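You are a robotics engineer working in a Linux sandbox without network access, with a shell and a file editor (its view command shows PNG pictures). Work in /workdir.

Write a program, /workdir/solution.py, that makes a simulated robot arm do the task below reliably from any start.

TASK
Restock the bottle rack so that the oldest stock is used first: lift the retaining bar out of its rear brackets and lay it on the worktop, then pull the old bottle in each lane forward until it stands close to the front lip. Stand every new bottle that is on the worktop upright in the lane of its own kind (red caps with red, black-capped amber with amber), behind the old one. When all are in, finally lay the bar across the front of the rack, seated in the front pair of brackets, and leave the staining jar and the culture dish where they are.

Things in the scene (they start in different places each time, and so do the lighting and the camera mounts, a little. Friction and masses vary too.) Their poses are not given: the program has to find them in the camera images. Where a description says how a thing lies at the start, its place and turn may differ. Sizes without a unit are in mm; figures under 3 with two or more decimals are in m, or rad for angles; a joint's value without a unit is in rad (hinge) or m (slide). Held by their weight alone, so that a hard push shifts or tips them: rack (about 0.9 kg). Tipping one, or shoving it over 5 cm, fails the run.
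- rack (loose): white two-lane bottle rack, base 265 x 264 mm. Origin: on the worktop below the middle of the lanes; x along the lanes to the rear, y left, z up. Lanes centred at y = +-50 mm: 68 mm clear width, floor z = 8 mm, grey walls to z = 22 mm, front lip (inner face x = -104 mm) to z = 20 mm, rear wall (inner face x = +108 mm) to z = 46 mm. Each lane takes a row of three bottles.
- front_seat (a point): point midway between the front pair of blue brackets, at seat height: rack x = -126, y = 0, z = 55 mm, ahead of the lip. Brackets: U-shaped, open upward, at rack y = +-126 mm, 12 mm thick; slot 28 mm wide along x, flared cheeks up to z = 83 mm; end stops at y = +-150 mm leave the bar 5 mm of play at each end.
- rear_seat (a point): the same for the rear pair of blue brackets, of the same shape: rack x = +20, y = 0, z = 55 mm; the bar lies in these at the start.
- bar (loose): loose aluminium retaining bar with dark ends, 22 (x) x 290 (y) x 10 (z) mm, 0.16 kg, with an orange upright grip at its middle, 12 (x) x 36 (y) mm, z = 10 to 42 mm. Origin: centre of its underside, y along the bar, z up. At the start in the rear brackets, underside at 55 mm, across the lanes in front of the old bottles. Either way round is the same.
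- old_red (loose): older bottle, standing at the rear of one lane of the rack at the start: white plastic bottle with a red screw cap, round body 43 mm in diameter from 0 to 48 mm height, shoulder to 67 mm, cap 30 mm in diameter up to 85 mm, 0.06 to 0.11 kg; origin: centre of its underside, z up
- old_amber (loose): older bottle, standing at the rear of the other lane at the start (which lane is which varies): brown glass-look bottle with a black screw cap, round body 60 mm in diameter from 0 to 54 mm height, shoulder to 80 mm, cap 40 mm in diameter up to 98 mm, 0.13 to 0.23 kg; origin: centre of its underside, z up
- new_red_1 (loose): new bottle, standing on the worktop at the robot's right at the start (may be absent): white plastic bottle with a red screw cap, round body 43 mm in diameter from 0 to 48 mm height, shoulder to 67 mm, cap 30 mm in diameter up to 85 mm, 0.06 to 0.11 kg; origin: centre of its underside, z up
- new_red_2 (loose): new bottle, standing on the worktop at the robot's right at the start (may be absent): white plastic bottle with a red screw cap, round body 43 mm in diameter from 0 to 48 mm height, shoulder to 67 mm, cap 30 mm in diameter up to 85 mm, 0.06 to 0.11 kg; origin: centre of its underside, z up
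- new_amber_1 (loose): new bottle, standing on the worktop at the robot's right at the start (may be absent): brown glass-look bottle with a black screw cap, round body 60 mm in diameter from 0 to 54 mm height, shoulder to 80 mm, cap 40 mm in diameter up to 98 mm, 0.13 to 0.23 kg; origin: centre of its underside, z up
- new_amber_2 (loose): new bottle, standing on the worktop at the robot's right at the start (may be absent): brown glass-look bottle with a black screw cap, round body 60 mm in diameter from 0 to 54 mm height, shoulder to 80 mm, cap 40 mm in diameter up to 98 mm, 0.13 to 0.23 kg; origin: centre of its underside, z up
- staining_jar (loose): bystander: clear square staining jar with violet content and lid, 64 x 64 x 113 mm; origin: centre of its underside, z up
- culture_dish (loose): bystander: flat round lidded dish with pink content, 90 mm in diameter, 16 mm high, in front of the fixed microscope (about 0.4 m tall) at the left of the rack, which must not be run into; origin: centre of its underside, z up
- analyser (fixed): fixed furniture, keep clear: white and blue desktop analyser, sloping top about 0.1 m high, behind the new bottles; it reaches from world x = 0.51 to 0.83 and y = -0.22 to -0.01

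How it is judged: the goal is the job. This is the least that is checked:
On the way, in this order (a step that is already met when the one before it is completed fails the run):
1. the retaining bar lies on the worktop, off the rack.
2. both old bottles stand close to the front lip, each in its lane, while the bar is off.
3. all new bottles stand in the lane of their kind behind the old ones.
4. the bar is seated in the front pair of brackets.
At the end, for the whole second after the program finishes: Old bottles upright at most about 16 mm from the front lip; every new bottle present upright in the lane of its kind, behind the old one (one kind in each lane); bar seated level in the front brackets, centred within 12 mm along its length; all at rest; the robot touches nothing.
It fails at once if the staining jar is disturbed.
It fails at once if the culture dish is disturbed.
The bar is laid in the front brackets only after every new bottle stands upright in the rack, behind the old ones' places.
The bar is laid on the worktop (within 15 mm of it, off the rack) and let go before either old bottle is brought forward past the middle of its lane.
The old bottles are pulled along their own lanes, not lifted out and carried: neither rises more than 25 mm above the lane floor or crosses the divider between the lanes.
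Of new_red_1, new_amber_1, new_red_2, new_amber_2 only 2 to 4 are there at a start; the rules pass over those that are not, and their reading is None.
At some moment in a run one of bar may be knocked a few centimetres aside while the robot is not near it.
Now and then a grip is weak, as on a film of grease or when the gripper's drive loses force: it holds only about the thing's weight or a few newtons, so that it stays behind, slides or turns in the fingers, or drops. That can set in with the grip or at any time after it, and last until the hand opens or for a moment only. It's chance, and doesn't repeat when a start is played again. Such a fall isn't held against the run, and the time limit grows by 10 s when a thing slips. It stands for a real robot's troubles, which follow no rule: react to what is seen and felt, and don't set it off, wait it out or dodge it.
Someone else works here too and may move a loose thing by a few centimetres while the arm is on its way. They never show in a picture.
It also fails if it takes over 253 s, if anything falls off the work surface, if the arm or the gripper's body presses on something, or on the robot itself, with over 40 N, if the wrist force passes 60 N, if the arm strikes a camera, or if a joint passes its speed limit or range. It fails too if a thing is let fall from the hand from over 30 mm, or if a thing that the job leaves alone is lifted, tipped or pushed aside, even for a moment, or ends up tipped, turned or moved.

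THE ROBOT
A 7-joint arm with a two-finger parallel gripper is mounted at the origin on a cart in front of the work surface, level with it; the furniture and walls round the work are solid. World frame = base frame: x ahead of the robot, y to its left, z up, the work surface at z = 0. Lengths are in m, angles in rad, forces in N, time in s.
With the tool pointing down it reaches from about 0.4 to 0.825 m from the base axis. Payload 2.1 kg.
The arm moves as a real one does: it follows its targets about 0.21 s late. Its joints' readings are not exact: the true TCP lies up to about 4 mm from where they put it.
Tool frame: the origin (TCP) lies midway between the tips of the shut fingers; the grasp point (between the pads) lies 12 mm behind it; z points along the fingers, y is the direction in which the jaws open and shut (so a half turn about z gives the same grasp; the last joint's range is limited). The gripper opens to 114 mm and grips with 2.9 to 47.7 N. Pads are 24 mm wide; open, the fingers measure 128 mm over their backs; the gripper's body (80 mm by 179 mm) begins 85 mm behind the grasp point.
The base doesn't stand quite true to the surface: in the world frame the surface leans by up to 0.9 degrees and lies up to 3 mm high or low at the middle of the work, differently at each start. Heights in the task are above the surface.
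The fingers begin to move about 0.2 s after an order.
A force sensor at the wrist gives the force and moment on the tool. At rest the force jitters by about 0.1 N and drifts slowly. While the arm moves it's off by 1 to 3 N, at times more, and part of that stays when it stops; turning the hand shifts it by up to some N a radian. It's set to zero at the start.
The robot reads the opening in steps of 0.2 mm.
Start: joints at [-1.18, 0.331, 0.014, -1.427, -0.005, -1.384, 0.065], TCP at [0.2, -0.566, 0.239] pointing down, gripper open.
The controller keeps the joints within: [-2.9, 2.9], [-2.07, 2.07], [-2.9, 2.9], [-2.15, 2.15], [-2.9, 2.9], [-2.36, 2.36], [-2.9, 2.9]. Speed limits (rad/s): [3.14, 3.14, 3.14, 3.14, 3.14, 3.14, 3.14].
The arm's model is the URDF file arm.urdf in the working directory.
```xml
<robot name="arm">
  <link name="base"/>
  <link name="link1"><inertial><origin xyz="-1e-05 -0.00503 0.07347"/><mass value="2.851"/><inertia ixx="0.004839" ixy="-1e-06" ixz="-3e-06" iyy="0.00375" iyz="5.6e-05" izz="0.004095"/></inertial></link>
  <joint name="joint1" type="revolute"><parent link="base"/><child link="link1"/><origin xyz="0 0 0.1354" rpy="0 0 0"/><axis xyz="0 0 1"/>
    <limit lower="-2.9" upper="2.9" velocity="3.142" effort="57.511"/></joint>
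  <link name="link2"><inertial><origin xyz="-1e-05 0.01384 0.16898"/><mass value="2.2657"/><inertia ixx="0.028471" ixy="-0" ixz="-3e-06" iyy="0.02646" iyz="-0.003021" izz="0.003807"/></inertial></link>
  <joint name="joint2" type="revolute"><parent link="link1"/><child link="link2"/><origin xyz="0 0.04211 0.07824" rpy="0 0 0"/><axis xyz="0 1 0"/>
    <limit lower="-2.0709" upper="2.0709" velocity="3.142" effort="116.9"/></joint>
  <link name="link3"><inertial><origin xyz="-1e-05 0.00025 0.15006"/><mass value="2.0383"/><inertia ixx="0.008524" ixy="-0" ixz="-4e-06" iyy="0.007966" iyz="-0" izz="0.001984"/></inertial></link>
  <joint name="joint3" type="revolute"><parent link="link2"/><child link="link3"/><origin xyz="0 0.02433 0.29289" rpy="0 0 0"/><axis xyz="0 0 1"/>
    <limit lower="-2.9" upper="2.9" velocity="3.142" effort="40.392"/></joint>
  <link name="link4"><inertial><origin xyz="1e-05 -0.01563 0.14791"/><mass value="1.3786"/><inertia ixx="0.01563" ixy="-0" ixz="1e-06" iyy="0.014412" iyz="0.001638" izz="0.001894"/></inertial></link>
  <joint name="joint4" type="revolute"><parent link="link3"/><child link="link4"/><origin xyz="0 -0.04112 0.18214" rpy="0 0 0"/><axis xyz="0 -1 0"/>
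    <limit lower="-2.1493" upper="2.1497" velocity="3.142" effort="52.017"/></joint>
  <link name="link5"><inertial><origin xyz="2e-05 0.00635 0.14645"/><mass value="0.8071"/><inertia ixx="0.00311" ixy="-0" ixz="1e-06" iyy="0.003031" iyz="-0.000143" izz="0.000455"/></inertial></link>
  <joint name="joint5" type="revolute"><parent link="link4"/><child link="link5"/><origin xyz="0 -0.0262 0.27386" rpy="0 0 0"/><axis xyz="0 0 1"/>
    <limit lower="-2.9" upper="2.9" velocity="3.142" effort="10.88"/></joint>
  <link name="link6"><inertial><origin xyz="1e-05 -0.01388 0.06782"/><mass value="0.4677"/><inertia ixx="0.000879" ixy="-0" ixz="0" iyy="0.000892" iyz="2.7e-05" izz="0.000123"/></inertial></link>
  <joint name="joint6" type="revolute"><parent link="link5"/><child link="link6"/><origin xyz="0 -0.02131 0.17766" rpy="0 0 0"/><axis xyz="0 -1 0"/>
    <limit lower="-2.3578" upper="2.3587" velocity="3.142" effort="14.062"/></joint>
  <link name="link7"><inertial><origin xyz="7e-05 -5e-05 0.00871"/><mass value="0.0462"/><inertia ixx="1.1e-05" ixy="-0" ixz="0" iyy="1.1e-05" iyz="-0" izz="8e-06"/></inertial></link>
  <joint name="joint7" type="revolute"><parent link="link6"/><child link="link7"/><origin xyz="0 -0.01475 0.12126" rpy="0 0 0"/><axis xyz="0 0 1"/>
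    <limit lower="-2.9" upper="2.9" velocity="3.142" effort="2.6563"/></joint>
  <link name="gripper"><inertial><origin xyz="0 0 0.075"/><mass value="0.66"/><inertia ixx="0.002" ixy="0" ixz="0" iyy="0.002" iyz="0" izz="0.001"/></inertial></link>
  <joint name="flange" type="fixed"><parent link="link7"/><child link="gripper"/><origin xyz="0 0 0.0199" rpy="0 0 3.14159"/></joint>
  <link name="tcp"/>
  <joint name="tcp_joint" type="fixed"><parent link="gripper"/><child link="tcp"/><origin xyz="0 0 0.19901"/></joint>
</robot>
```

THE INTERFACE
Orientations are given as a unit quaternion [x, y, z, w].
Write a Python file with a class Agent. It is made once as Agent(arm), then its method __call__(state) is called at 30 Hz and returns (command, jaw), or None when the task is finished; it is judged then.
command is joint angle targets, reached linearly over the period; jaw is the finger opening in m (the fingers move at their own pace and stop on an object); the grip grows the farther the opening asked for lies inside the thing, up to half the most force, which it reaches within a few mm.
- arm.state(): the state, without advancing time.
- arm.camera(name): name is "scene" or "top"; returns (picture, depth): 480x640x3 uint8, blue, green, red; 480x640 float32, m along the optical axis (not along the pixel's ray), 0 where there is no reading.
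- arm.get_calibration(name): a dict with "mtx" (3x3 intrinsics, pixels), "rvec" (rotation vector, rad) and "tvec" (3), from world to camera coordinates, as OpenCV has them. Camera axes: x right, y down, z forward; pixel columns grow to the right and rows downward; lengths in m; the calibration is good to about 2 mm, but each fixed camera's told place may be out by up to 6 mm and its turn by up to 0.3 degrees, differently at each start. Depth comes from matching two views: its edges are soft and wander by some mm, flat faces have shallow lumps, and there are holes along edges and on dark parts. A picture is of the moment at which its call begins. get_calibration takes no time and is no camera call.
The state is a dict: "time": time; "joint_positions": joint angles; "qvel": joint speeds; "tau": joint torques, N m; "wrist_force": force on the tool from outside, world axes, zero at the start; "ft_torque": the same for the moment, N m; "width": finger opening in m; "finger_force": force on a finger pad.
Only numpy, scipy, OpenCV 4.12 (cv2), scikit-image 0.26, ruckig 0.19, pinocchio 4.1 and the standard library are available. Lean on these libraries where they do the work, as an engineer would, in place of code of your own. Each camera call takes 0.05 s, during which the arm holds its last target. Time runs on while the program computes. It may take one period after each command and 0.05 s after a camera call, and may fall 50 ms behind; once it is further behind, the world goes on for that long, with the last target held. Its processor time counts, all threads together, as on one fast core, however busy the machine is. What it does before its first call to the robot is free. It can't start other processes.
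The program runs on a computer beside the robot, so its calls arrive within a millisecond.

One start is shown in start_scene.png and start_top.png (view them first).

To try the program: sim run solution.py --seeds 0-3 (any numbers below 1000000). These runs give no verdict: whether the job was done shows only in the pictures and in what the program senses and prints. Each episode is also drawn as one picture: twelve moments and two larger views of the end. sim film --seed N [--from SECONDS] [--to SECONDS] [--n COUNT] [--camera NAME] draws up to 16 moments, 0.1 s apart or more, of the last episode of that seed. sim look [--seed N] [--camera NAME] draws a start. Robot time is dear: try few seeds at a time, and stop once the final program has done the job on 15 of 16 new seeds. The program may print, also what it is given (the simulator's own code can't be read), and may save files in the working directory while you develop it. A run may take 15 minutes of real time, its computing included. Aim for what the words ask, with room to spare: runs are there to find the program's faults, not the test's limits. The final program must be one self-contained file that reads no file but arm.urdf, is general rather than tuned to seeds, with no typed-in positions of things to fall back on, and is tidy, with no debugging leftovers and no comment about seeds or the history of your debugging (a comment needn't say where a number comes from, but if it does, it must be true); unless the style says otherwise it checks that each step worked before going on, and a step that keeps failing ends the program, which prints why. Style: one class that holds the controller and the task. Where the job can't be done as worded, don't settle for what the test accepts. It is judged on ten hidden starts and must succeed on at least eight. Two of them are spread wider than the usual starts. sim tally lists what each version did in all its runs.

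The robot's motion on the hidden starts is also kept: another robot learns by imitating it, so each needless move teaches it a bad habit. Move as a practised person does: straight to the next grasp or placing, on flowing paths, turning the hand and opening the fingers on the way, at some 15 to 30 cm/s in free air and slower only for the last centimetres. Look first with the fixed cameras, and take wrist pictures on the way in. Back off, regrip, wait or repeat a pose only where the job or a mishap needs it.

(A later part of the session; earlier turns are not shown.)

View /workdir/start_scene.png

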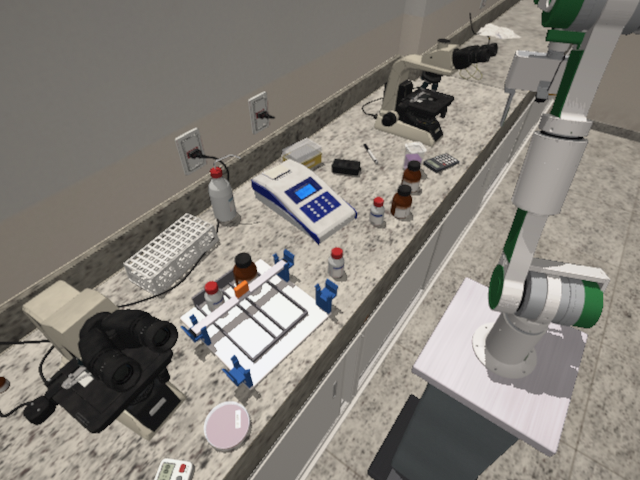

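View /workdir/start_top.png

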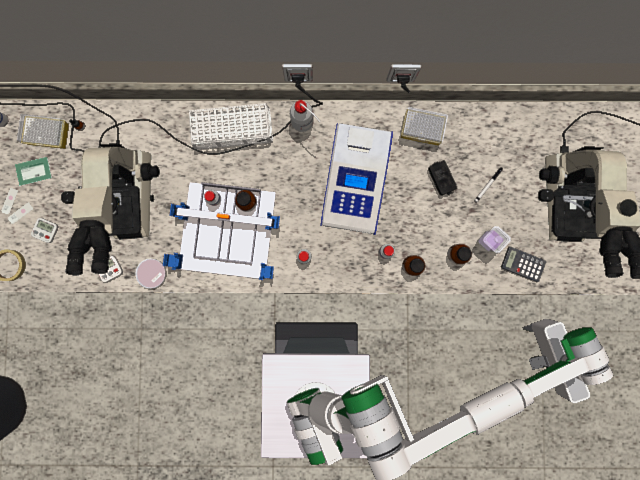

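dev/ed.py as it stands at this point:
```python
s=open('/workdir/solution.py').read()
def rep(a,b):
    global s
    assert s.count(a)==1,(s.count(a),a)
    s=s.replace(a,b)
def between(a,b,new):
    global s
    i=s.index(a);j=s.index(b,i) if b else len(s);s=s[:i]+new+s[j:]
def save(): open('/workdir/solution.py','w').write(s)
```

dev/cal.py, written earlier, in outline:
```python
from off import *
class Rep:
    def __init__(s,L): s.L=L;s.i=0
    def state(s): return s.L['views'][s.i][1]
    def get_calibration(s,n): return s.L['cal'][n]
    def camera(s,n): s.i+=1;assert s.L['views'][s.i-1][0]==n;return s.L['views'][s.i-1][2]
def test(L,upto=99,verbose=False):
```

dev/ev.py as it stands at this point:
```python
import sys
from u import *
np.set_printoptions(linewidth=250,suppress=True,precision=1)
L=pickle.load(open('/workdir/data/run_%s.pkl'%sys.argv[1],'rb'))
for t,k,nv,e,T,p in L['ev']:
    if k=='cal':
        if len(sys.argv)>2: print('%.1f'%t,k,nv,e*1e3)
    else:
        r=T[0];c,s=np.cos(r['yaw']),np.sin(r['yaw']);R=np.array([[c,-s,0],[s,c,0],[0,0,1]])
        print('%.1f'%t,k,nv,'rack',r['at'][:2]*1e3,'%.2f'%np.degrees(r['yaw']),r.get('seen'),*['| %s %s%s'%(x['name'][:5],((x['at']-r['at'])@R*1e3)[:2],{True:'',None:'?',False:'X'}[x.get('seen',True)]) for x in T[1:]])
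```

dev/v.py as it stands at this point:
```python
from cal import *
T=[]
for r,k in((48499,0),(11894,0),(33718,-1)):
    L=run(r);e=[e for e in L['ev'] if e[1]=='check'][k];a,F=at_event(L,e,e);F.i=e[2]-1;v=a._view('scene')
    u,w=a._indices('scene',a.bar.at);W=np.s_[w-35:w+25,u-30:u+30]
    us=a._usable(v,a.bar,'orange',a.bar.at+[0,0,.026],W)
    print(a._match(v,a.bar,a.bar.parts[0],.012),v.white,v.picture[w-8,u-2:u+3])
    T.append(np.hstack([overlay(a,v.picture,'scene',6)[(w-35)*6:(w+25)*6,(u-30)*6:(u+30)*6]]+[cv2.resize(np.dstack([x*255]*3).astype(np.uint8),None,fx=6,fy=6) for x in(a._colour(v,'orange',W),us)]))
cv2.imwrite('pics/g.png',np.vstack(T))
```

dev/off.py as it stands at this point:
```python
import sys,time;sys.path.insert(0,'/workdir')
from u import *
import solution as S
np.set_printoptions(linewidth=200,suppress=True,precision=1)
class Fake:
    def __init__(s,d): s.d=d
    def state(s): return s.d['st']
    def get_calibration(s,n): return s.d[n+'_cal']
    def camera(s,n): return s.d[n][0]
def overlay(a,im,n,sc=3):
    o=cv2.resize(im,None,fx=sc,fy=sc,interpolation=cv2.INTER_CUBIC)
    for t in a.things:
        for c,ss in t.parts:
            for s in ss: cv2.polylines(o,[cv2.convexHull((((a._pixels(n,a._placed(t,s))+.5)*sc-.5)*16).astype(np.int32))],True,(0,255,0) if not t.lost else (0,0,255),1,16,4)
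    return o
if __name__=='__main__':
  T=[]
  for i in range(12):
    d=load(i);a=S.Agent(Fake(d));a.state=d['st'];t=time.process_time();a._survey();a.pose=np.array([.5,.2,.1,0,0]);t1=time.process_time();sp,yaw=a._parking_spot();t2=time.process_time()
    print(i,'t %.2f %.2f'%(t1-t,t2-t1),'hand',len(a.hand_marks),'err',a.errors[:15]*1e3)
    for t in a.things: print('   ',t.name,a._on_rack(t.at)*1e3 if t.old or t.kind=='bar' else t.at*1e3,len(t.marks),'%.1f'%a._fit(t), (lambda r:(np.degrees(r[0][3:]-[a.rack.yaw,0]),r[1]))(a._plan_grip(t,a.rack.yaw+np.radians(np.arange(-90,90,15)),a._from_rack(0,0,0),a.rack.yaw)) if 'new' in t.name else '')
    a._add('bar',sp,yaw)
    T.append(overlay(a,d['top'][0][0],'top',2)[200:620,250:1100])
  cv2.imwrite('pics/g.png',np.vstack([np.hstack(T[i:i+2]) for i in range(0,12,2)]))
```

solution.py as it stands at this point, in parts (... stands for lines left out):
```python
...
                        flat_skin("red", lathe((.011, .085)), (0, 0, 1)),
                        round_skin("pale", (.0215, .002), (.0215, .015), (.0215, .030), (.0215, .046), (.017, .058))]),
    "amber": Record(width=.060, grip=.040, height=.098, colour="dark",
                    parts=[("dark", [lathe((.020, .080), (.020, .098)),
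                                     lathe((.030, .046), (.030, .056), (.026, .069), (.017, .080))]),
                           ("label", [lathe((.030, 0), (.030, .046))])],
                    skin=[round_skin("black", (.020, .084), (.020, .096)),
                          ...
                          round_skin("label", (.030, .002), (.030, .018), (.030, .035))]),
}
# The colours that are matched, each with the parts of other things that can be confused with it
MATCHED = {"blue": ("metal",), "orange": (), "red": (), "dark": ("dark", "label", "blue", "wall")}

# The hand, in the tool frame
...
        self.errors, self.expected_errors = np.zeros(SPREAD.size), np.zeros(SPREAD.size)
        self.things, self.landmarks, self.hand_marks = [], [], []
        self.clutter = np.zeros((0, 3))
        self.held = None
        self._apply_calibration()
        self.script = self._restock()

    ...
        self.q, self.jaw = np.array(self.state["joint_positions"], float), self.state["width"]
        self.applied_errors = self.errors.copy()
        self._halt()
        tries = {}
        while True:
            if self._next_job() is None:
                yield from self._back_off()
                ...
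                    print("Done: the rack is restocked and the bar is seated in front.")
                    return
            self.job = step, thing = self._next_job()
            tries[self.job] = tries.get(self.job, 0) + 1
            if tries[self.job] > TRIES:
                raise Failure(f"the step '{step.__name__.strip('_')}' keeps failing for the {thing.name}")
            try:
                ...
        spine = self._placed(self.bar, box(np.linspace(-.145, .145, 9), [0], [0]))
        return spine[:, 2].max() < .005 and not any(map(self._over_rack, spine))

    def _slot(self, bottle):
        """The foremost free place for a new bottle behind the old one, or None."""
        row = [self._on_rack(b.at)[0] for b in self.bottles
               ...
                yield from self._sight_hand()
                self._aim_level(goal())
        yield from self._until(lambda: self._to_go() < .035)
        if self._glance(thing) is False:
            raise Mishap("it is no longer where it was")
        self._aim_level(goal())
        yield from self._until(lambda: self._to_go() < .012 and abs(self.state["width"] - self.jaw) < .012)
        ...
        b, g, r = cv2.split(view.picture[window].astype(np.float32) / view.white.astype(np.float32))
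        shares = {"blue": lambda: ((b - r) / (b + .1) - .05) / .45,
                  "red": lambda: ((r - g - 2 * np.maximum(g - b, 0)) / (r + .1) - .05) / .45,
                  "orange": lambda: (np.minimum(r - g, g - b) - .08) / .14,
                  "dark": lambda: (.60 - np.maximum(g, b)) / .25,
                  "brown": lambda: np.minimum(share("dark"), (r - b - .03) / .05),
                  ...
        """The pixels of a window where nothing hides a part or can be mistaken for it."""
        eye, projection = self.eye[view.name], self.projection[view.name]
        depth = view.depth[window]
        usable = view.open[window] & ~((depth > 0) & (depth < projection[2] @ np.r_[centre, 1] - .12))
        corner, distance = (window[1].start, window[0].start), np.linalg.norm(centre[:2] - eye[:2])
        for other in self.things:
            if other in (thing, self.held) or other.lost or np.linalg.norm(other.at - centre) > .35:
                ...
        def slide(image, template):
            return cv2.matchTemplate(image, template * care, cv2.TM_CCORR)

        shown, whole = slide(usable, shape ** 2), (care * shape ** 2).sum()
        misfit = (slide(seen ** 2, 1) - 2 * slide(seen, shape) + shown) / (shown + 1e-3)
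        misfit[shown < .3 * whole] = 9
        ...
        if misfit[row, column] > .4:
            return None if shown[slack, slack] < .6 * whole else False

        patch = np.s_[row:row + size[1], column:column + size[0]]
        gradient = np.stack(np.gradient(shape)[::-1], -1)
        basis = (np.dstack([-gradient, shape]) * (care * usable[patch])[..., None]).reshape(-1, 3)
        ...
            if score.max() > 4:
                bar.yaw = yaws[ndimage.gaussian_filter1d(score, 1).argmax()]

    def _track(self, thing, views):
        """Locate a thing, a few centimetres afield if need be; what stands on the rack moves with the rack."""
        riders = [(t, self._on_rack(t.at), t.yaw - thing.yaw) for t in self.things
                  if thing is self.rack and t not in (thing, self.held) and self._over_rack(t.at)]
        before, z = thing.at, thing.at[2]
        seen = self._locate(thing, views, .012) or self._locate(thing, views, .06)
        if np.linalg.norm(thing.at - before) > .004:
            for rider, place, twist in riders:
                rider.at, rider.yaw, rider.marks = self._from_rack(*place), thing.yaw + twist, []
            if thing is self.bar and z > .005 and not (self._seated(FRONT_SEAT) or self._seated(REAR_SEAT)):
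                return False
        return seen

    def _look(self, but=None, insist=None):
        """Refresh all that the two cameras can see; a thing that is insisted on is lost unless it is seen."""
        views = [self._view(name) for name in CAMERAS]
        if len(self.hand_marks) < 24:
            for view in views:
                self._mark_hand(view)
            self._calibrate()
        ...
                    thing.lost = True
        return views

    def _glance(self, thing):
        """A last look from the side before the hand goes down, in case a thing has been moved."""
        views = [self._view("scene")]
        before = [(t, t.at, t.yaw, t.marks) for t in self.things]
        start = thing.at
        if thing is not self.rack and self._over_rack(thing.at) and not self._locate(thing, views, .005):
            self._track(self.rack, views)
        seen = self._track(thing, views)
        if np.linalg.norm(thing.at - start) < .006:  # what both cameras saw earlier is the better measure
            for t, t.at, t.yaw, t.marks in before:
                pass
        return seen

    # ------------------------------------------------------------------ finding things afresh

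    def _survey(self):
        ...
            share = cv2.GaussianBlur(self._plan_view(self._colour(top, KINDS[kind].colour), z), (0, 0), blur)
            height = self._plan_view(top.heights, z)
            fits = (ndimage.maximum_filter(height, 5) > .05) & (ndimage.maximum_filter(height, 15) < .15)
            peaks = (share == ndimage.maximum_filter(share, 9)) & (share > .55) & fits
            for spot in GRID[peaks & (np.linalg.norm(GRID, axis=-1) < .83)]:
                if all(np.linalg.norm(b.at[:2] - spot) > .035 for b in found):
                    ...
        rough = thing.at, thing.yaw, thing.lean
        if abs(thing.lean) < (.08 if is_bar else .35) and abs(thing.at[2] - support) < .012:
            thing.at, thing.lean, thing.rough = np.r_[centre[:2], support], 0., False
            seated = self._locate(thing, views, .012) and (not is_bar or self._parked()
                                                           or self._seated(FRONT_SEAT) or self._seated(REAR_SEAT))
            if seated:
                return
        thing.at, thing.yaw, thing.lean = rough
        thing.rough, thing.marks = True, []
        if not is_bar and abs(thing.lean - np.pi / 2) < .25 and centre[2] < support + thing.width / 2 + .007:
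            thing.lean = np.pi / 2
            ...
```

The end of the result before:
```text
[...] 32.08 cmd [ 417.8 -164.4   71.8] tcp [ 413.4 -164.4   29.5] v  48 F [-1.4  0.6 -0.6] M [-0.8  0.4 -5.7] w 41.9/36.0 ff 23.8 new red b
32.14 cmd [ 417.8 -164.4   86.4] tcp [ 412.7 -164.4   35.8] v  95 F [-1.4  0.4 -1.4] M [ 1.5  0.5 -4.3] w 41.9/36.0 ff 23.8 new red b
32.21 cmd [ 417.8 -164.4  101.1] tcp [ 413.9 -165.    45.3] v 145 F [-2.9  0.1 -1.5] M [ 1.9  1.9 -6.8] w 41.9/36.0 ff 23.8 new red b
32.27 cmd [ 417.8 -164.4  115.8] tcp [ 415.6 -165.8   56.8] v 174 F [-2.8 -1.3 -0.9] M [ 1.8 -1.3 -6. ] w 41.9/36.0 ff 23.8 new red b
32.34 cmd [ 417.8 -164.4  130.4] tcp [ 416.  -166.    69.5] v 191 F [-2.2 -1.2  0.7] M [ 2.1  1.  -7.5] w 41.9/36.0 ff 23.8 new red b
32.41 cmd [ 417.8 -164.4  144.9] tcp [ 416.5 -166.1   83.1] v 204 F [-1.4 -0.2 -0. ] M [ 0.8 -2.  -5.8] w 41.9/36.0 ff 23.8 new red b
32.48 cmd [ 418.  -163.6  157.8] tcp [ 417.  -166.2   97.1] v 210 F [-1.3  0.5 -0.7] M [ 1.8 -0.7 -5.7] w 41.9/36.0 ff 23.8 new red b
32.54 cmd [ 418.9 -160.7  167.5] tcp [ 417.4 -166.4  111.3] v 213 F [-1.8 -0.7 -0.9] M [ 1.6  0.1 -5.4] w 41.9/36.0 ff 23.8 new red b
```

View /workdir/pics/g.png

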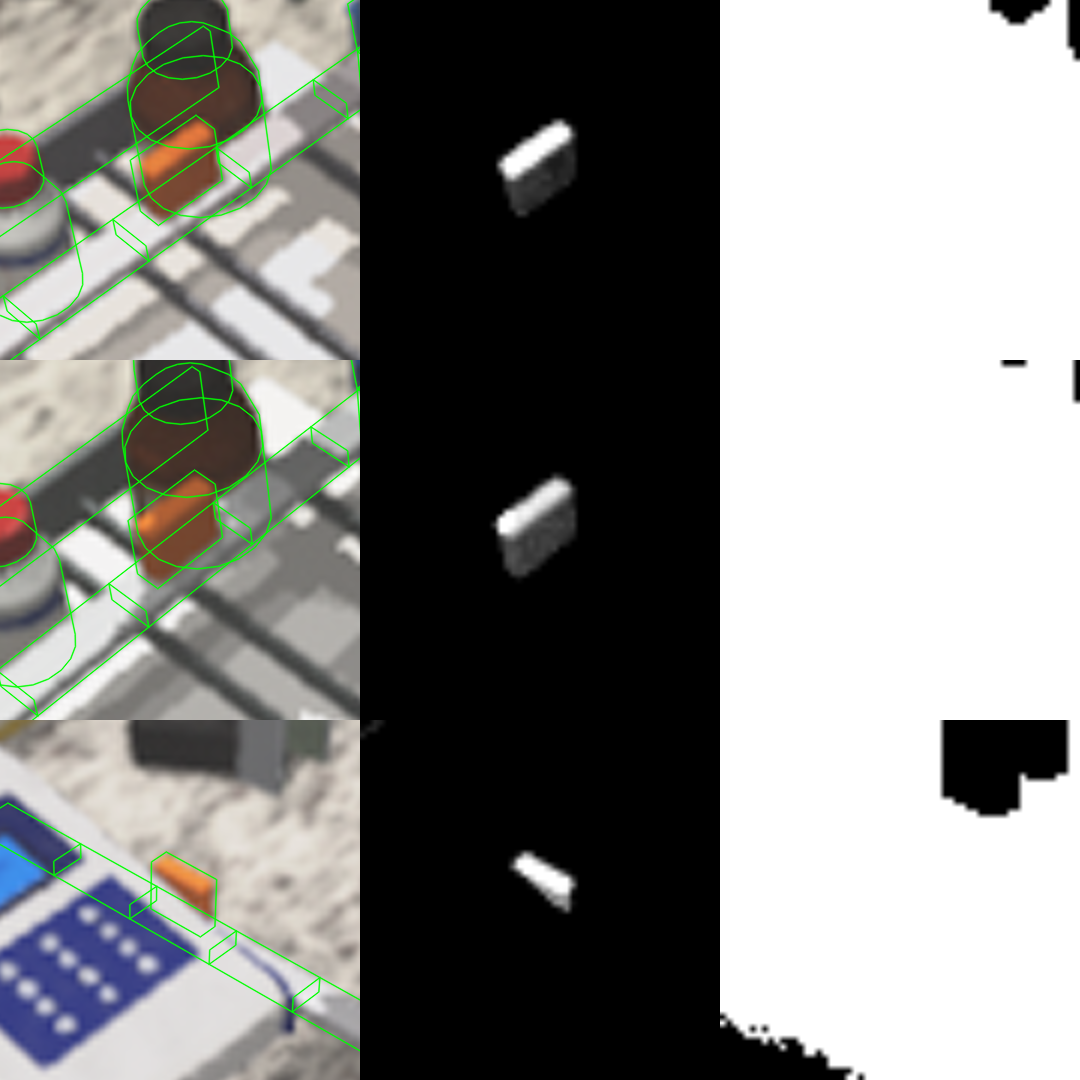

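```bash
cd /workdir/dev; python3 - <<'E'
from ed import *
rep('(np.minimum(r - g, g - b) - .08) / .14','np.minimum((np.minimum(r - g, 1.6 * (g - b)) / (r + .1) - .10) / .15,\n                                               (r - .3) / .15)')
rep('"orange": (), "red"','"orange": ("dark", "label"), "red"')
rep('''        usable = view.open[window] & ~((depth > 0) & (depth < projection[2] @ np.r_[centre, 1] - .12))
''','''        margin = .12 if view.name == "top" else .065 if colour == "dark" else .05
        usable = view.open[window] & ~((depth > 0) & (depth < projection[2] @ np.r_[centre, 1] - margin))
''')
between("        shown, whole = slide","        patch = np.s_",'''        shown, overlap, whole = slide(usable, shape ** 2) + 1e-3, slide(seen, shape), (care * shape ** 2).sum()
        strength = np.clip(overlap / shown, .7, 1)
        misfit = (slide(seen ** 2, 1) / strength ** 2 - 2 * overlap / strength + shown) / shown
        misfit[shown < .3 * whole] = 9
        row, column = np.unravel_index((misfit + .15 * (1 - shown / whole)).argmin(), misfit.shape)
        if misfit[row, column] > .4:
            glimpsed = view.name == "scene" and overlap[slack, slack] > .2 * shown[slack, slack]
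            return None if glimpsed or shown[slack, slack] < .6 * whole else False

''')
rep('''        if thing is not self.rack and self._over_rack(thing.at) and not self._locate(thing, views, .005):
            self._track(self.rack, views)
''','''        if thing is not self.rack and self._over_rack(thing.at):
            self._track(self.rack, views)
''')
rep('''        if self._glance(thing) is False:
''','''        if self._glance(thing) is False and self.tries[self.job] == 1:  # a later try follows a better look
''')
rep("        tries = {}\n","")
rep("        self.held = None\n        self._apply","        self.held, self.tries = None, {}\n        self._apply")
rep("            tries[self.job] = tries.get(self.job, 0) + 1\n            if tries[","            self.tries[self.job] = self.tries.get(self.job, 0) + 1\n            if self.tries[")
save()
E
cd ..; cat > dev/replay.py <<'E'
from cal import *
for r in sys.argv[1:]:
    L=run(r);print('==',r);prev=None
    E=[e for e in L['ev'] if e[1] in('look','check') and 'lean' in e[4][0]]
    a,F=at_event(L,E[0],E[0])
    for e in E:
        a.errors=e[3];a._apply_calibration()
        for t,x in zip(a.things,e[4]): vars(t).update(x);t.marks=[]
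        names=['scene'] if e[1]=='check' else S.CAMERAS
        F.i=e[2]-len(names);V=[a._view(n) for n in names]
        if len(V)>1:a._map_clutter(V[0])
        o=[];held=[k[4] for k in L['ticks'] if k[0]['time']<=e[0]][-1]
        for t in a.things:
            if t.lost or (t.name==held) : continue
            b=t.at,t.yaw;s=a._track(t,V);d=np.linalg.norm(t.at-b[0])*1e3;dy=np.degrees(t.yaw-b[1]) if t.kind in('bar','rack') else 0
            if s is False or d>2.5 or abs(dy)>1.5: o.append('%s %s %.1fmm %.1fdeg'%(t.name,s,d,dy))
            t.at,t.yaw=b
        if o:print('%.1f'%e[0],e[1],o)
E
python3 dev/replay.py 48499 39474 33718 11894; python3 dev/ev.py 33718 | cut -c1-70 | head -30;  python3 dev/ev.py 39474 | cut -c1-70
```

```text
== 48499
3.9 check ['new amber bottle True 3.0mm 0.0deg', 'old amber bottle True 4.2mm 0.0deg']
4.8 check ['new amber bottle True 3.2mm 0.0deg', 'old amber bottle True 3.2mm 0.0deg']
5.5 check ['new amber bottle True 3.3mm 0.0deg', 'old amber bottle True 3.9mm 0.0deg']
6.3 check ['new amber bottle True 3.3mm 0.0deg', 'old amber bottle True 3.8mm 0.0deg']
7.0 check ['new amber bottle True 3.3mm 0.0deg', 'old amber bottle True 3.8mm 0.0deg']
7.7 check ['new amber bottle True 3.2mm 0.0deg', 'old amber bottle True 4.0mm 0.0deg']
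== 39474
3.9 check ['new amber bottle True 3.4mm 0.0deg', 'old amber bottle True 2.8mm 0.0deg']
5.0 look ['bar True 2.9mm -0.0deg']
12.1 check ['bar True 4.1mm 0.0deg', 'new amber bottle True 2.6mm 0.0deg']
13.3 look ['old red bottle True 2.6mm 0.0deg']
16.6 check ['new amber bottle True 3.5mm 0.0deg', 'old amber bottle True 2.8mm 0.0deg']
17.8 look ['old amber bottle True 19.1mm 0.0deg']
19.6 look ['old amber bottle True 19.9mm 0.0deg']
21.8 check ['new amber bottle True 2.9mm 0.0deg']
23.1 look ['new amber bottle True 9.7mm 0.0deg']
27.4 look ['new amber bottle True 15.7mm 0.0deg']
29.9 check ['new amber bottle True 6.3mm 0.0deg']
33.7 check ['bar True 1.5mm -2.2deg']
42.5 check ['new red bottle True 2.8mm 0.0deg']
== 33718
3.9 check ['new amber bottle True 3.7mm 0.0deg', 'new amber bottle True 4.5mm 0.0deg', 'old amber bottle True 3.2mm 0.0deg']
4.9 look ['bar True 3.1mm -0.0deg']
11.7 check ['new amber bottle True 3.8mm 0.0deg', 'new amber bottle True 4.6mm 0.0deg', 'old amber bottle True 3.2mm 0.0deg']
16.4 check ['bar True 0.7mm -2.2deg', 'new amber bottle True 4.3mm 0.0deg', 'new amber bottle True 4.8mm 0.0deg', 'old amber bottle True 3.3mm 0.0deg']
17.6 look ['old amber bottle True 4.8mm 0.0deg']
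19.4 look ['old amber bottle True 14.3mm 0.0deg']
21.2 check ['new amber bottle True 4.4mm 0.0deg', 'new amber bottle True 5.0mm 0.0deg', 'old amber bottle True 3.6mm 0.0deg']
22.5 look ['new amber bottle True 3.3mm 0.0deg']
24.7 check ['bar True 1.8mm -2.2deg']
26.4 look ['new amber bottle True 3.6mm 0.0deg']
28.8 check ['new amber bottle True 4.9mm 0.0deg']
33.8 check ['new amber bottle True 4.3mm 0.0deg', 'new amber bottle True 2.7mm 0.0deg', 'old amber bottle True 2.6mm 0.0deg']
38.0 check ['bar True 1.2mm -2.2deg', 'new red bottle True 2.9mm 0.0deg', 'new amber bottle True 3.8mm 0.0deg']
39.2 look ['new amber bottle True 22.0mm 0.0deg']
42.5 check ['bar True 2.1mm -3.0deg']
44.2 look ['new amber bottle True 27.4mm 0.0deg']
46.7 check ['new amber bottle True 5.9mm 0.0deg', 'new amber bottle True 2.7mm 0.0deg']
51.9 check ['bar True 0.2mm -2.3deg', 'new amber bottle True 3.2mm 0.0deg', 'new amber bottle True 2.6mm 0.0deg', 'old amber bottle True 2.7mm 0.0deg']
56.9 check ['bar True 2.2mm -3.0deg', 'new amber bottle True 3.3mm 0.0deg', 'new amber bottle True 2.6mm 0.0deg', 'old amber bottle True 2.8mm 0.0deg']
61.9 check ['bar True 1.3mm -3.0deg', 'new amber bottle True 3.3mm 0.0deg', 'new amber bottle True 2.6mm 0.0deg', 'old amber bottle True 2.7mm 0.0deg']
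66.9 check ['bar True 1.0mm -3.0deg', 'new amber bottle True 3.3mm 0.0deg', 'new amber bottle True 2.6mm 0.0deg', 'old amber bottle True 2.8mm 0.0deg']
71.8 check ['new amber bottle True 3.2mm 0.0deg', 'new amber bottle True 2.7mm 0.0deg', 'old amber bottle True 2.8mm 0.0deg']
== 11894
3.6 check ['new amber bottle True 8.2mm 0.0deg', 'new amber bottle True 3.7mm 0.0deg', 'old amber bottle True 3.4mm 0.0deg']
8.7 check ['new amber bottle True 10.9mm 0.0deg', 'new amber bottle True 4.4mm 0.0deg', 'old amber bottle True 3.9mm 0.0deg']
13.6 check ['new amber bottle True 10.6mm 0.0deg', 'new amber bottle True 4.3mm 0.0deg', 'old amber bottle True 3.9mm 0.0deg']
18.4 check ['new amber bottle True 10.7mm 0.0deg', 'new amber bottle True 4.4mm 0.0deg', 'old amber bottle True 3.7mm 0.0deg']
23.1 check ['new amber bottle True 10.6mm 0.0deg', 'new amber bottle True 4.2mm 0.0deg', 'old amber bottle True 3.7mm 0.0deg']
28.0 check ['new amber bottle True 10.7mm 0.0deg', 'new amber bottle True 4.3mm 0.0deg', 'old amber bottle True 3.7mm 0.0deg']
3.9 check 9 rack [525.  211.3] -2.05 None | bar [23.2  0.7] | new r [ 
4.9 look 11 rack [525.1 211. ] -2.05 True | bar [23.  1.] | new r [ -9
9.2 look 13 rack [524.7 211.5] -2.02 True | bar [  92.  -472.5] | new 
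11.7 check 14 rack [524.7 211.5] -2.02 True | bar [  92.  -472.5] | ne
13.0 look 16 rack [525.1 211. ] -2.13 True | bar [  95.  -431.9] | new
14.8 look 18 rack [525.1 211.1] -1.98 True | bar [  93.9 -432.2] | new
16.4 check 19 rack [525.1 211.1] -1.98 True | bar [  93.9 -432.2] | ne
17.6 look 21 rack [525.1 210.8] -2.06 True | bar [  94.4 -431.7] | new
19.4 look 23 rack [524.7 211.1] -1.98 True | bar [  94.1 -432.2] | new
21.2 check 24 rack [524.7 211.1] -1.98 True | bar [  94.1 -432.2] | ne
22.5 look 26 rack [524.8 211.5] -2.09 True | bar [  94.9 -432.3] | new
24.7 check 27 rack [524.8 211.5] -2.09 True | bar [  94.9 -432.3] | ne
26.4 look 29 rack [525.  210.8] -2.06 True | bar [  94.5 -431.8] | new
28.8 check 30 rack [525.  210.8] -2.06 True | bar [  94.5 -431.8] | ne
30.1 look 32 rack [524.9 211.4] -2.04 True | bar [  94.5 -432.4] | new
31.4 look 34 rack [524.9 211.5] -2.04 True | bar [  94.6 -432.4] | new
33.8 check 35 rack [524.9 211.5] -2.04 True | bar [  94.6 -432.4] | ne
35.5 look 37 rack [524.9 211.3] -2.06 True | bar [  94.7 -432.2] | new
38.0 check 38 rack [524.9 211.3] -2.06 True | bar [  94.7 -432.2] | ne
39.2 look 40 rack [524.8 211.4] -2.04 True | bar [  94.4 -432.2] | new
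42.5 check 41 rack [524.8 211.4] -2.04 True | bar [  94.4 -432.2] | ne
44.2 look 43 rack [524.9 211.1] -2.05 True | bar [  94.4 -431.9] | new
46.7 check 44 rack [524.9 211.1] -2.05 True | bar [  94.4 -431.9]X | n
47.5 look 46 rack [524.8 211.4] -2.06 True | bar [  94.6 -432.2]X | ne
49.7 look 48 rack [524.8 211.5] -2.06 True | bar [  94.6 -432.2]X | ne
49.7 reg 48 rack [524.8 211.5] -2.06 True | bar [  94.6 -432.2]X | new
51.9 check 49 rack [524.8 211.5] -2.06 True | bar [  94.6 -432.2]X | n
52.8 look 51 rack [524.8 211.4] -2.06 True | bar [  94.7 -432.1]X | ne
55.0 look 53 rack [524.8 211.5] -2.06 True | bar [  94.6 -432.2]X | ne
55.0 reg 53 rack [524.8 211.5] -2.06 True | bar [  94.6 -432.2]X | new
3.9 check 9 rack [584.9 204.7] -3.70 None | bar [19.2 -1.3] | new r [ 
5.0 look 11 rack [585.3 204.8] -3.70 True | bar [19.2 -1.2] | new r [ 
9.3 look 13 rack [584.9 205.2] -3.72 True | bar [  32.1 -508.2] | new 
12.1 check 14 rack [584.9 205.2] -3.72 True | bar [  32.1 -508.2] | ne
13.3 look 16 rack [584.8 205.2] -3.74 True | bar [  34.2 -511.1] | new
15.2 look 18 rack [584.9 205. ] -3.68 True | bar [  33.8 -510.9] | new
16.6 check 19 rack [584.9 205. ] -3.68 True | bar [  33.8 -510.9] | ne
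17.8 look 21 rack [584.7 205. ] -3.67 True | bar [  33.8 -511. ] | new
19.6 look 23 rack [584.7 205.1] -3.67 True | bar [  33.4 -510.3] | new
21.8 check 24 rack [584.7 205.1] -3.67 True | bar [  33.4 -510.3] | ne
23.1 look 26 rack [584.8 205.3] -3.70 True | bar [  97.1 -526.7] | new
25.7 check 27 rack [584.8 205.3] -3.70 True | bar [  97.1 -526.7] | ne
27.4 look 29 rack [584.8 205.1] -3.69 True | bar [  97.4 -526.4] | new
29.9 check 30 rack [584.8 205.1] -3.69 True | bar [  97.4 -526.4] | ne
31.2 look 32 rack [584.7 205.5] -3.71 True | bar [  96.9 -526.6] | new
33.7 check 33 rack [584.7 205.5] -3.71 True | bar [  96.9 -526.6] | ne
35.4 look 35 rack [584.8 205.5] -3.70 True | bar [  97.3 -526.6] | new
38.0 check 36 rack [584.8 205.5] -3.70 True | bar [  97.3 -526.6] | ne
39.3 look 38 rack [584.7 205.5] -3.72 True | bar [  97.6 -526.5] | new
42.5 check 39 rack [584.7 205.5] -3.72 True | bar [  97.6 -526.5] | ne
44.0 look 41 rack [584.6 205.3] -3.65 True | bar [-125.8    0.3] | new
45.2 look 43 rack [584.8 205.5] -3.63 True | bar [-124.5   -1.3] | new
```

```bash
cd /workdir; cat > dev/v.py <<'E'
from cal import *
T=[]
for i in(1,3,6,7,10,11):
    d=load(i);a=S.Agent(Fake(d));a.state=d['st'];a._survey();v=a._view('scene');o=overlay(a,v.picture,'scene',7);row=[]
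    for t in [t for t in a.things if t.kind=='amber'][:3]:
        u,w=a._indices('scene',t.at+[0,0,.05]);W=np.s_[w-26:w+22,u-20:u+20];m=a._match(v,t,t.parts[0],.005)
        if m: print(i,m.pixel-a._pixels('scene',a._placed(t,m.point)))
        row.append(np.hstack([o[(w-26)*7:(w+22)*7,(u-20)*7:(u+20)*7],cv2.resize(np.dstack([a._colour(v,'dark',W)*255]*3).astype(np.uint8),None,fx=7,fy=7)]))
    T.append(np.hstack(row))
cv2.imwrite('pics/g.png',np.vstack(T))
E
python3 dev/v.py
```

View /workdir/pics/g.png

```text
1 [-0.1  0.5]
1 [-0.   0.5]
1 [0.1 0.7]
3 [0.  0.3]
3 [0.  0.4]
3 [-0.1  0.7]
6 [-0.1  0.5]
6 [-0.2  1. ]
6 [-0.1  0.9]
7 [0.  1.4]
7 [-0.1  0.8]
7 [0. 1.]
10 [-0.2  0.6]
10 [-0.1  0.4]
10 [0.1 0.7]
11 [-0.2  0.6]
11 [-0.3  0.8]
11 [0.1 0.7]
```

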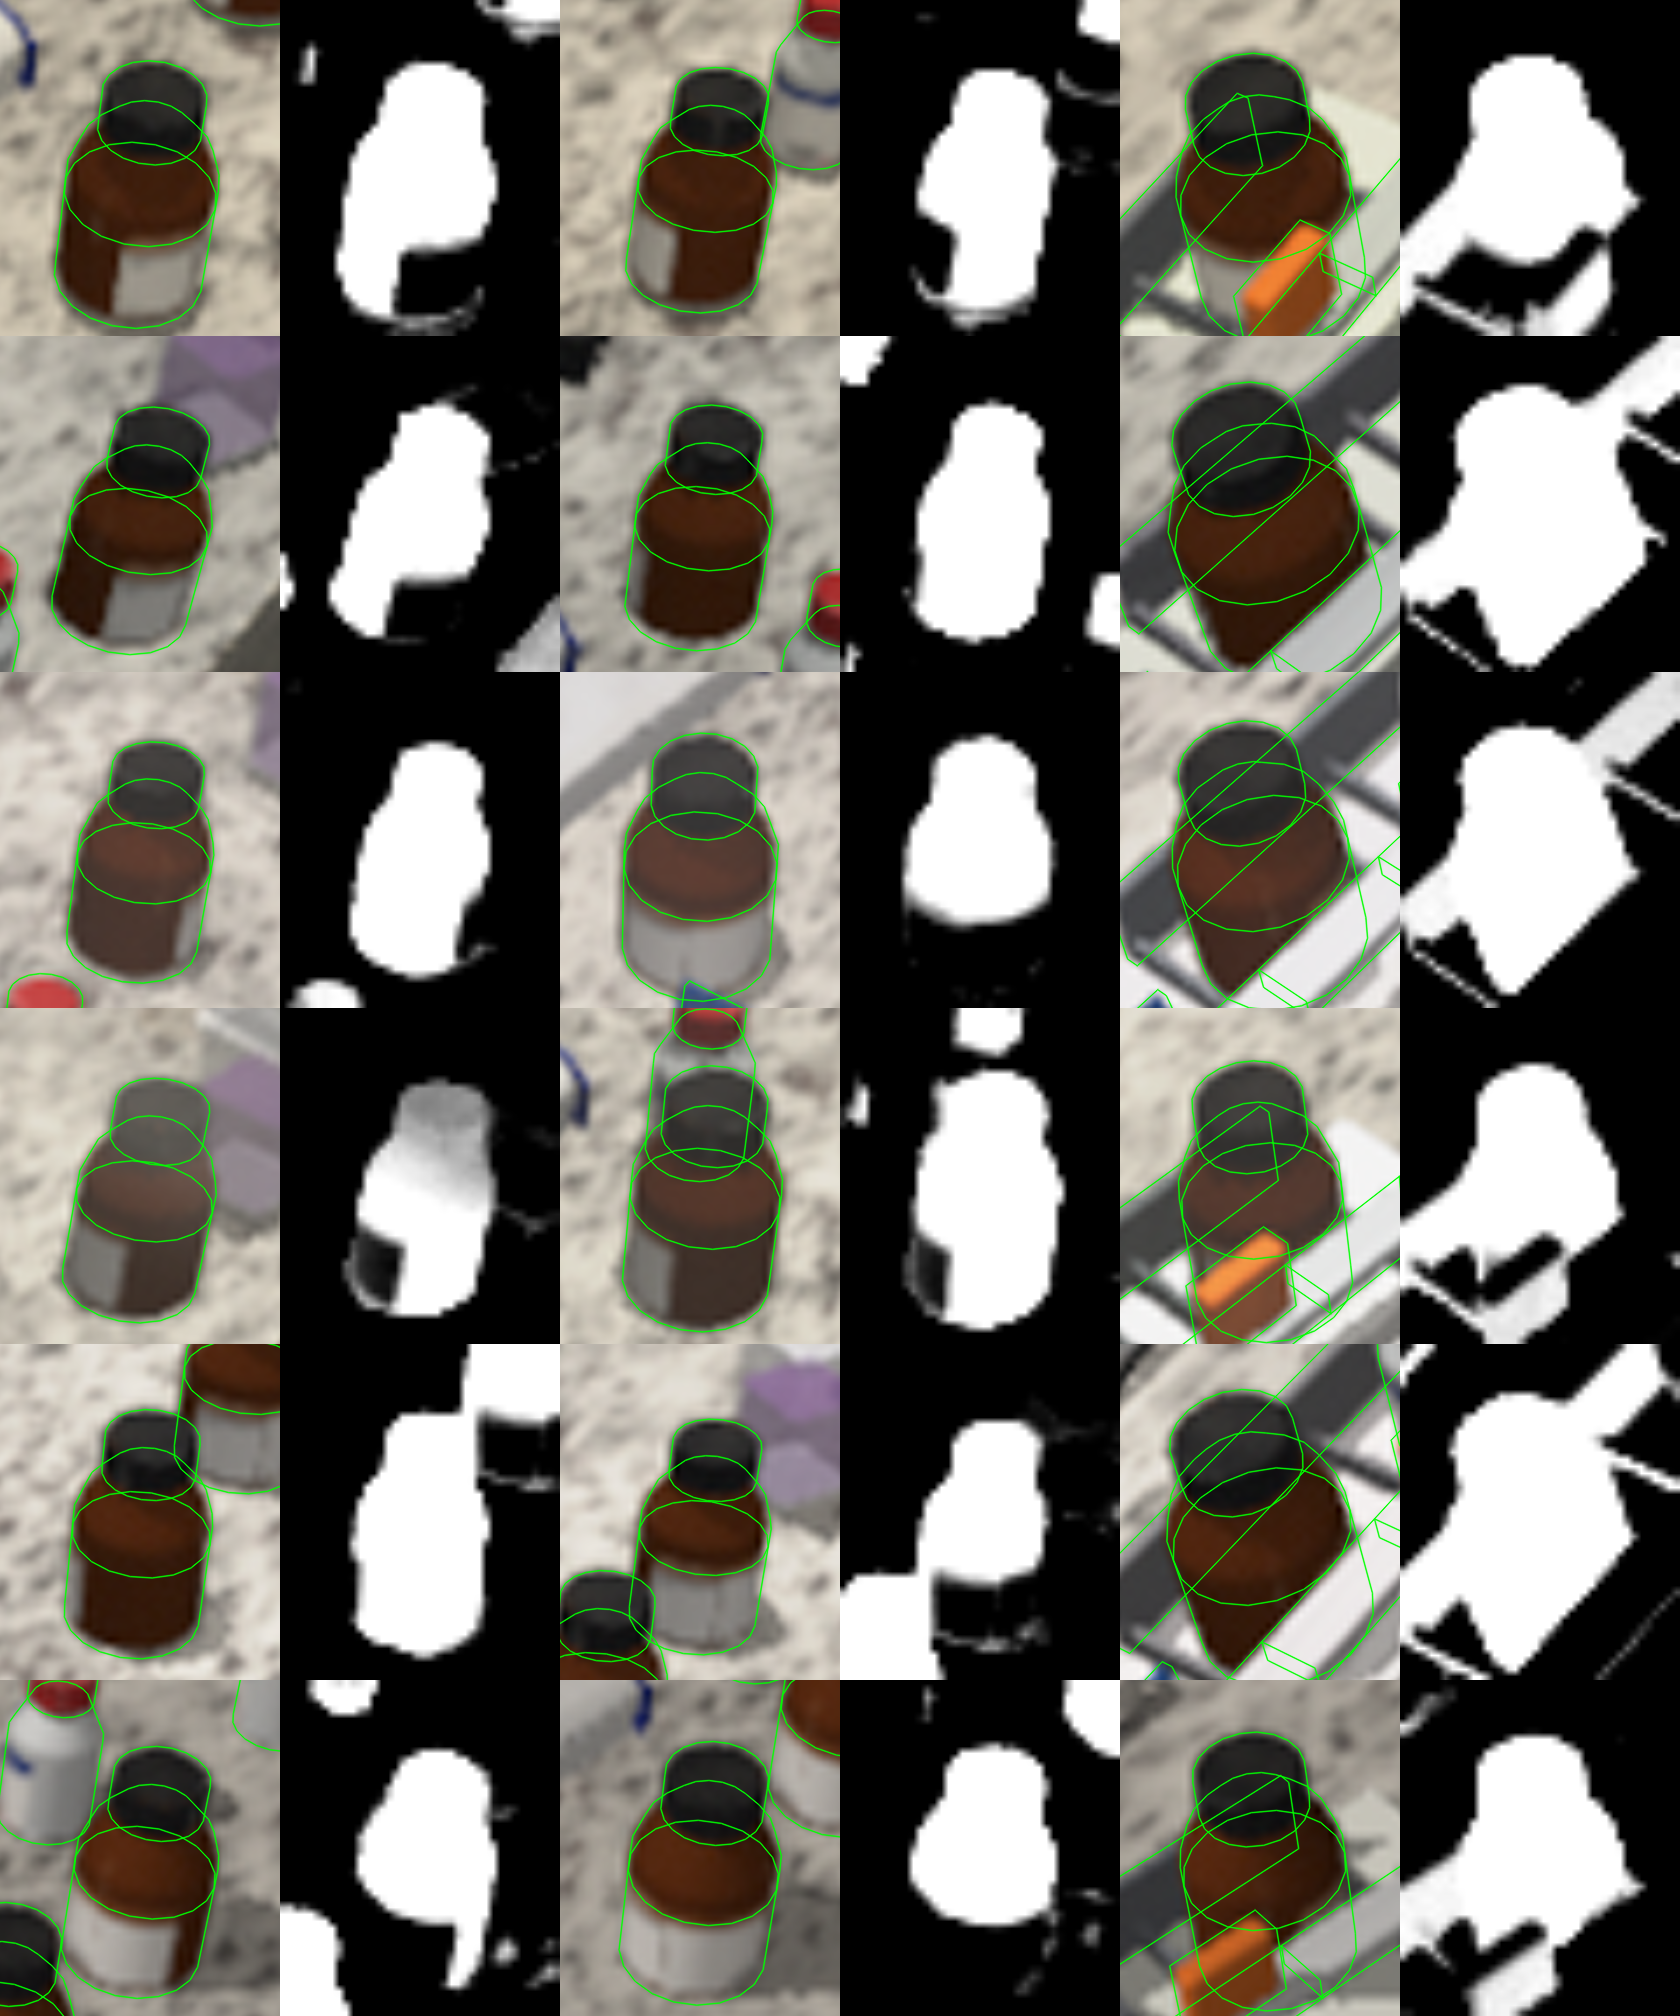

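```bash
cd /workdir/dev; python3 - <<'E'
from ed import *
rep('''[("dark", [lathe((.020, .080), (.020, .098)),
                                     lathe((.030, .046), (.030, .056), (.026, .069), (.017, .080))]),''','''[("dark", [lathe((.019, .080), (.019, .0965)),
                                     lathe((.029, .046), (.029, .055), (.0245, .068), (.016, .080))]),''')
rep("np.clip(overlap / shown, .7, 1)","np.clip(overlap / shown, .55, 1)")
rep("(share > .55) & fits","(share > .4) & fits")
between("    def _track","    def _look",'''    def _track(self, thing, views):
        """Locate a thing, some centimetres afield if need be; what stands on the rack moves with the rack."""
        riders = [(t, self._on_rack(t.at), t.yaw - thing.yaw) for t in self.things
                  if thing is self.rack and t not in (thing, self.held) and self._over_rack(t.at)]
        points = np.array([s.mean(0) for _, solids in thing.parts for s in solids])
        before, places = (thing.at, thing.yaw, thing.marks), self._placed(thing, points)
        seen = self._locate(thing, views, .012) or self._locate(thing, views, .09)
        shift = np.linalg.norm(self._placed(thing, points) - places, axis=1).max()
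        if shift > (.004 if thing is self.rack else .009):
            for rider, place, twist in riders:
                rider.at, rider.yaw, rider.marks = self._from_rack(*place), thing.yaw + twist, []
            if thing is self.bar and not (thing.rough or self._rests()):
                return False
        elif all(m.camera == "scene" for m in thing.marks):  # too slight a change to trust the side view alone
            thing.at, thing.yaw, thing.marks = before
        return seen

''')
between("    def _glance","    # ------------------------------------------------------------------ finding",'''    def _glance(self, thing):
        """A last look from the side before the hand goes down, in case a thing has been moved."""
        views = [self._view("scene")]
        if thing is not self.rack and self._over_rack(thing.at):
            self._track(self.rack, views)
        return self._track(thing, views)

''')
rep('''    def _slot(self''','''    def _rests(self):
        """Whether the bar is in one of the places where it lies level."""
        return self._parked() or self._seated(FRONT_SEAT) or self._seated(REAR_SEAT)

    def _slot(self''')
between("            seated = self._locate","                return\n        thing.at, thing.yaw, thing.lean = rough",'''            if self._locate(thing, views, .012) and (not is_bar or self._rests()):
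''')
save()
E
cd ..; python3 dev/v.py | tr '\n' ' '; python3 dev/replay.py 48499 39474 33718 11894;  python3 dev/off.py | grep -v -e new | cut -c1-60 | awk '/old|bar/{printf "%s", $0; next}{print}' | grep -v rack.*zz | cut -c1-220; python3 dev/off.py | grep -c new
```

```text
1 [-0.1  0.2] 1 [0.1 0.3] 1 [0.1 0.1] 3 [ 0.1 -0.1] 3 [-0. -0.] 3 [-0. -0.] 6 [0.  0.4] 6 [-0.   0.3] 6 [-0.   0.2] 7 [-0.1  1. ] 7 [-0.1  0.4] 7 [0.1 0.4] 10 [-0.3  0.4] 10 [0. 0.] 10 [0.3 0.1] 11 [-0.1  0.4] 11 [-0.   0.2] 11 [ 0.2 -0.1] == 48499
== 39474
3.9 check ['new amber bottle True 9.1mm 0.0deg']
9.3 look ['new amber bottle True 4.1mm 0.0deg']
13.3 look ['new amber bottle True 3.4mm 0.0deg']
15.2 look ['new amber bottle True 3.1mm 0.0deg']
16.6 check ['new amber bottle True 9.4mm 0.0deg']
17.8 look ['new amber bottle True 3.0mm 0.0deg', 'old amber bottle True 13.7mm 0.0deg']
19.6 look ['new amber bottle True 3.2mm 0.0deg', 'old amber bottle True 20.2mm 0.0deg']
23.1 look ['new amber bottle True 10.4mm 0.0deg']
27.4 look ['new amber bottle True 14.3mm 0.0deg']
35.4 look ['old amber bottle True 18.9mm 0.0deg']
== 33718
17.6 look ['old amber bottle True 9.8mm 0.0deg']
19.4 look ['old amber bottle True 17.5mm 0.0deg']
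39.2 look ['new amber bottle True 17.2mm 0.0deg']
44.2 look ['new amber bottle True 14.5mm 0.0deg']
== 11894
9.6 look ['new amber bottle True 2.6mm 0.0deg']
14.5 look ['new amber bottle True 2.7mm 0.0deg']
19.4 look ['new amber bottle True 2.7mm 0.0deg']
24.1 look ['new amber bottle True 2.6mm 0.0deg']
29.0 look ['new amber bottle True 2.7mm 0.0deg']
0 t 0.34 0.10 hand 1 err [ 1.8 -0.4  0.3 -0.1 -3.2 -3.2 -0.2
    rack [534.7 265.8   0. ] 8 0.9 
    bar [21.8  3.2 55. ] 2 0.7     old red bottle [ 75.  -50.1   8. ] 2 0.0     old amber bottle [71.8 51.3  8. ] 2 0.2 1 t 0.28 0.08 hand 1 err [-1.2 -1.3  0.5 -1.9  2.1 -2.3  0.3
    rack [538.  271.5   0. ] 8 1.4 
    bar [19.5 -0.  55. ] 1 0.0     old red bottle [71.9 48.4  8. ] 2 0.0     old amber bottle [ 69.9 -48.9   8. ] 2 0.2 2 t 0.28 0.08 hand 1 err [ 1.4  0.2  0.7  1.1 -2.6 -4.1 -1.5
    rack [526.4 198.7   0. ] 8 1.5 
    bar [21.2  2.3 55. ] 2 0.4     old red bottle [ 73.3 -49.1   8. ] 2 0.3     old amber bottle [70.6 49.9  8. ] 2 0.4 3 t 0.32 0.11 hand 1 err [-0.2  1.3  0.   3.   0.3 -2.9 -0.3
    rack [530.1 274.6   0. ] 8 1.7 
    bar [18.8 -0.3 55. ] 2 0.8     old red bottle [ 70.9 -49.    8. ] 2 0.3     old amber bottle [73.5 50.5  8. ] 2 0.1 4 t 0.37 0.12 hand 1 err [-0.6 -0.2  1.7  0.1  1.1 -2.1  1.2
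    rack [603.6 170.7   0. ] 8 1.7 
    bar [21.  -0.3 55. ] 1 0.0     old red bottle [72.9 50.8  8. ] 2 0.7     old amber bottle [ 70. -48.   8.] 2 0.4 5 t 0.35 0.10 hand 1 err [-0.7  0.   1.7  0.5  1.3 -1.4  0.6
    rack [587.8 205.8   0. ] 8 1.2 
    bar [18.7 -1.  55. ] 2 0.6     old red bottle [ 72.4 -48.6   8. ] 2 0.8     old amber bottle [69.8 50.3  8. ] 2 0.1 6 t 0.39 0.11 hand 1 err [-0.5  0.6 -0.3  1.9  0.8 -3.9  0.2
    rack [528.4 211.3   0. ] 8 2.0 
    bar [22.7  0.9 55. ] 2 0.6     old red bottle [ 70.1 -51.2   8. ] 2 0.3     old amber bottle [72.8 49.8  8. ] 2 0.1 7 t 0.36 0.10 hand 1 err [ 1.4  0.  -1.2  0.6 -2.6 -3.1 -0.8
    rack [532.9 181.1   0. ] 8 2.6 
    bar [19.5  3.6 55. ] 1 0.0     old red bottle [73.7 51.3  8. ] 2 0.2     old amber bottle [ 69.4 -49.1   8. ] 2 0.4 8 t 0.38 0.10 hand 1 err [-0.9  0.1  0.4  1.1  1.3 -3.   1. 
    rack [568.3 238.4   0. ] 8 1.5 
    bar [22.  -0.9 55. ] 2 0.6     old red bottle [ 72.4 -48.7   8. ] 2 0.5     old amber bottle [68.3 51.2  8. ] 2 0.4 9 t 0.38 0.14 hand 1 err [ 0.4 -0.2 -0.2  0.5 -0.7 -1.8  0.7
    rack [502.4 282.5   0. ] 8 1.4 
    bar [20.1 -2.5 55. ] 1 0.0     old red bottle [71.8 51.   8. ] 2 0.1     old amber bottle [ 72.4 -49.    8. ] 2 0.1 10 t 0.35 0.09 hand 1 err [ 2.   0.2  0.7  0.7 -3.6 -1.9 -0.
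    rack [566.4 227.3   0. ] 8 1.5 
    bar [21.4  3.4 55. ] 2 0.9     old red bottle [ 70.8 -49.4   8. ] 2 0.7     old amber bottle [70.1 49.7  8. ] 2 0.3 11 t 0.40 0.11 hand 1 err [-0.7  0.   0.5  0.4  1.3 -2.1  0.
    rack [539.8 244.2   0. ] 8 1.2 
    bar [18.9  2.7 55. ] 2 1.2     old red bottle [73.2 50.5  8. ] 2 0.1     old amber bottle [ 72.4 -49.7   8. ] 2 0.3 
34
```

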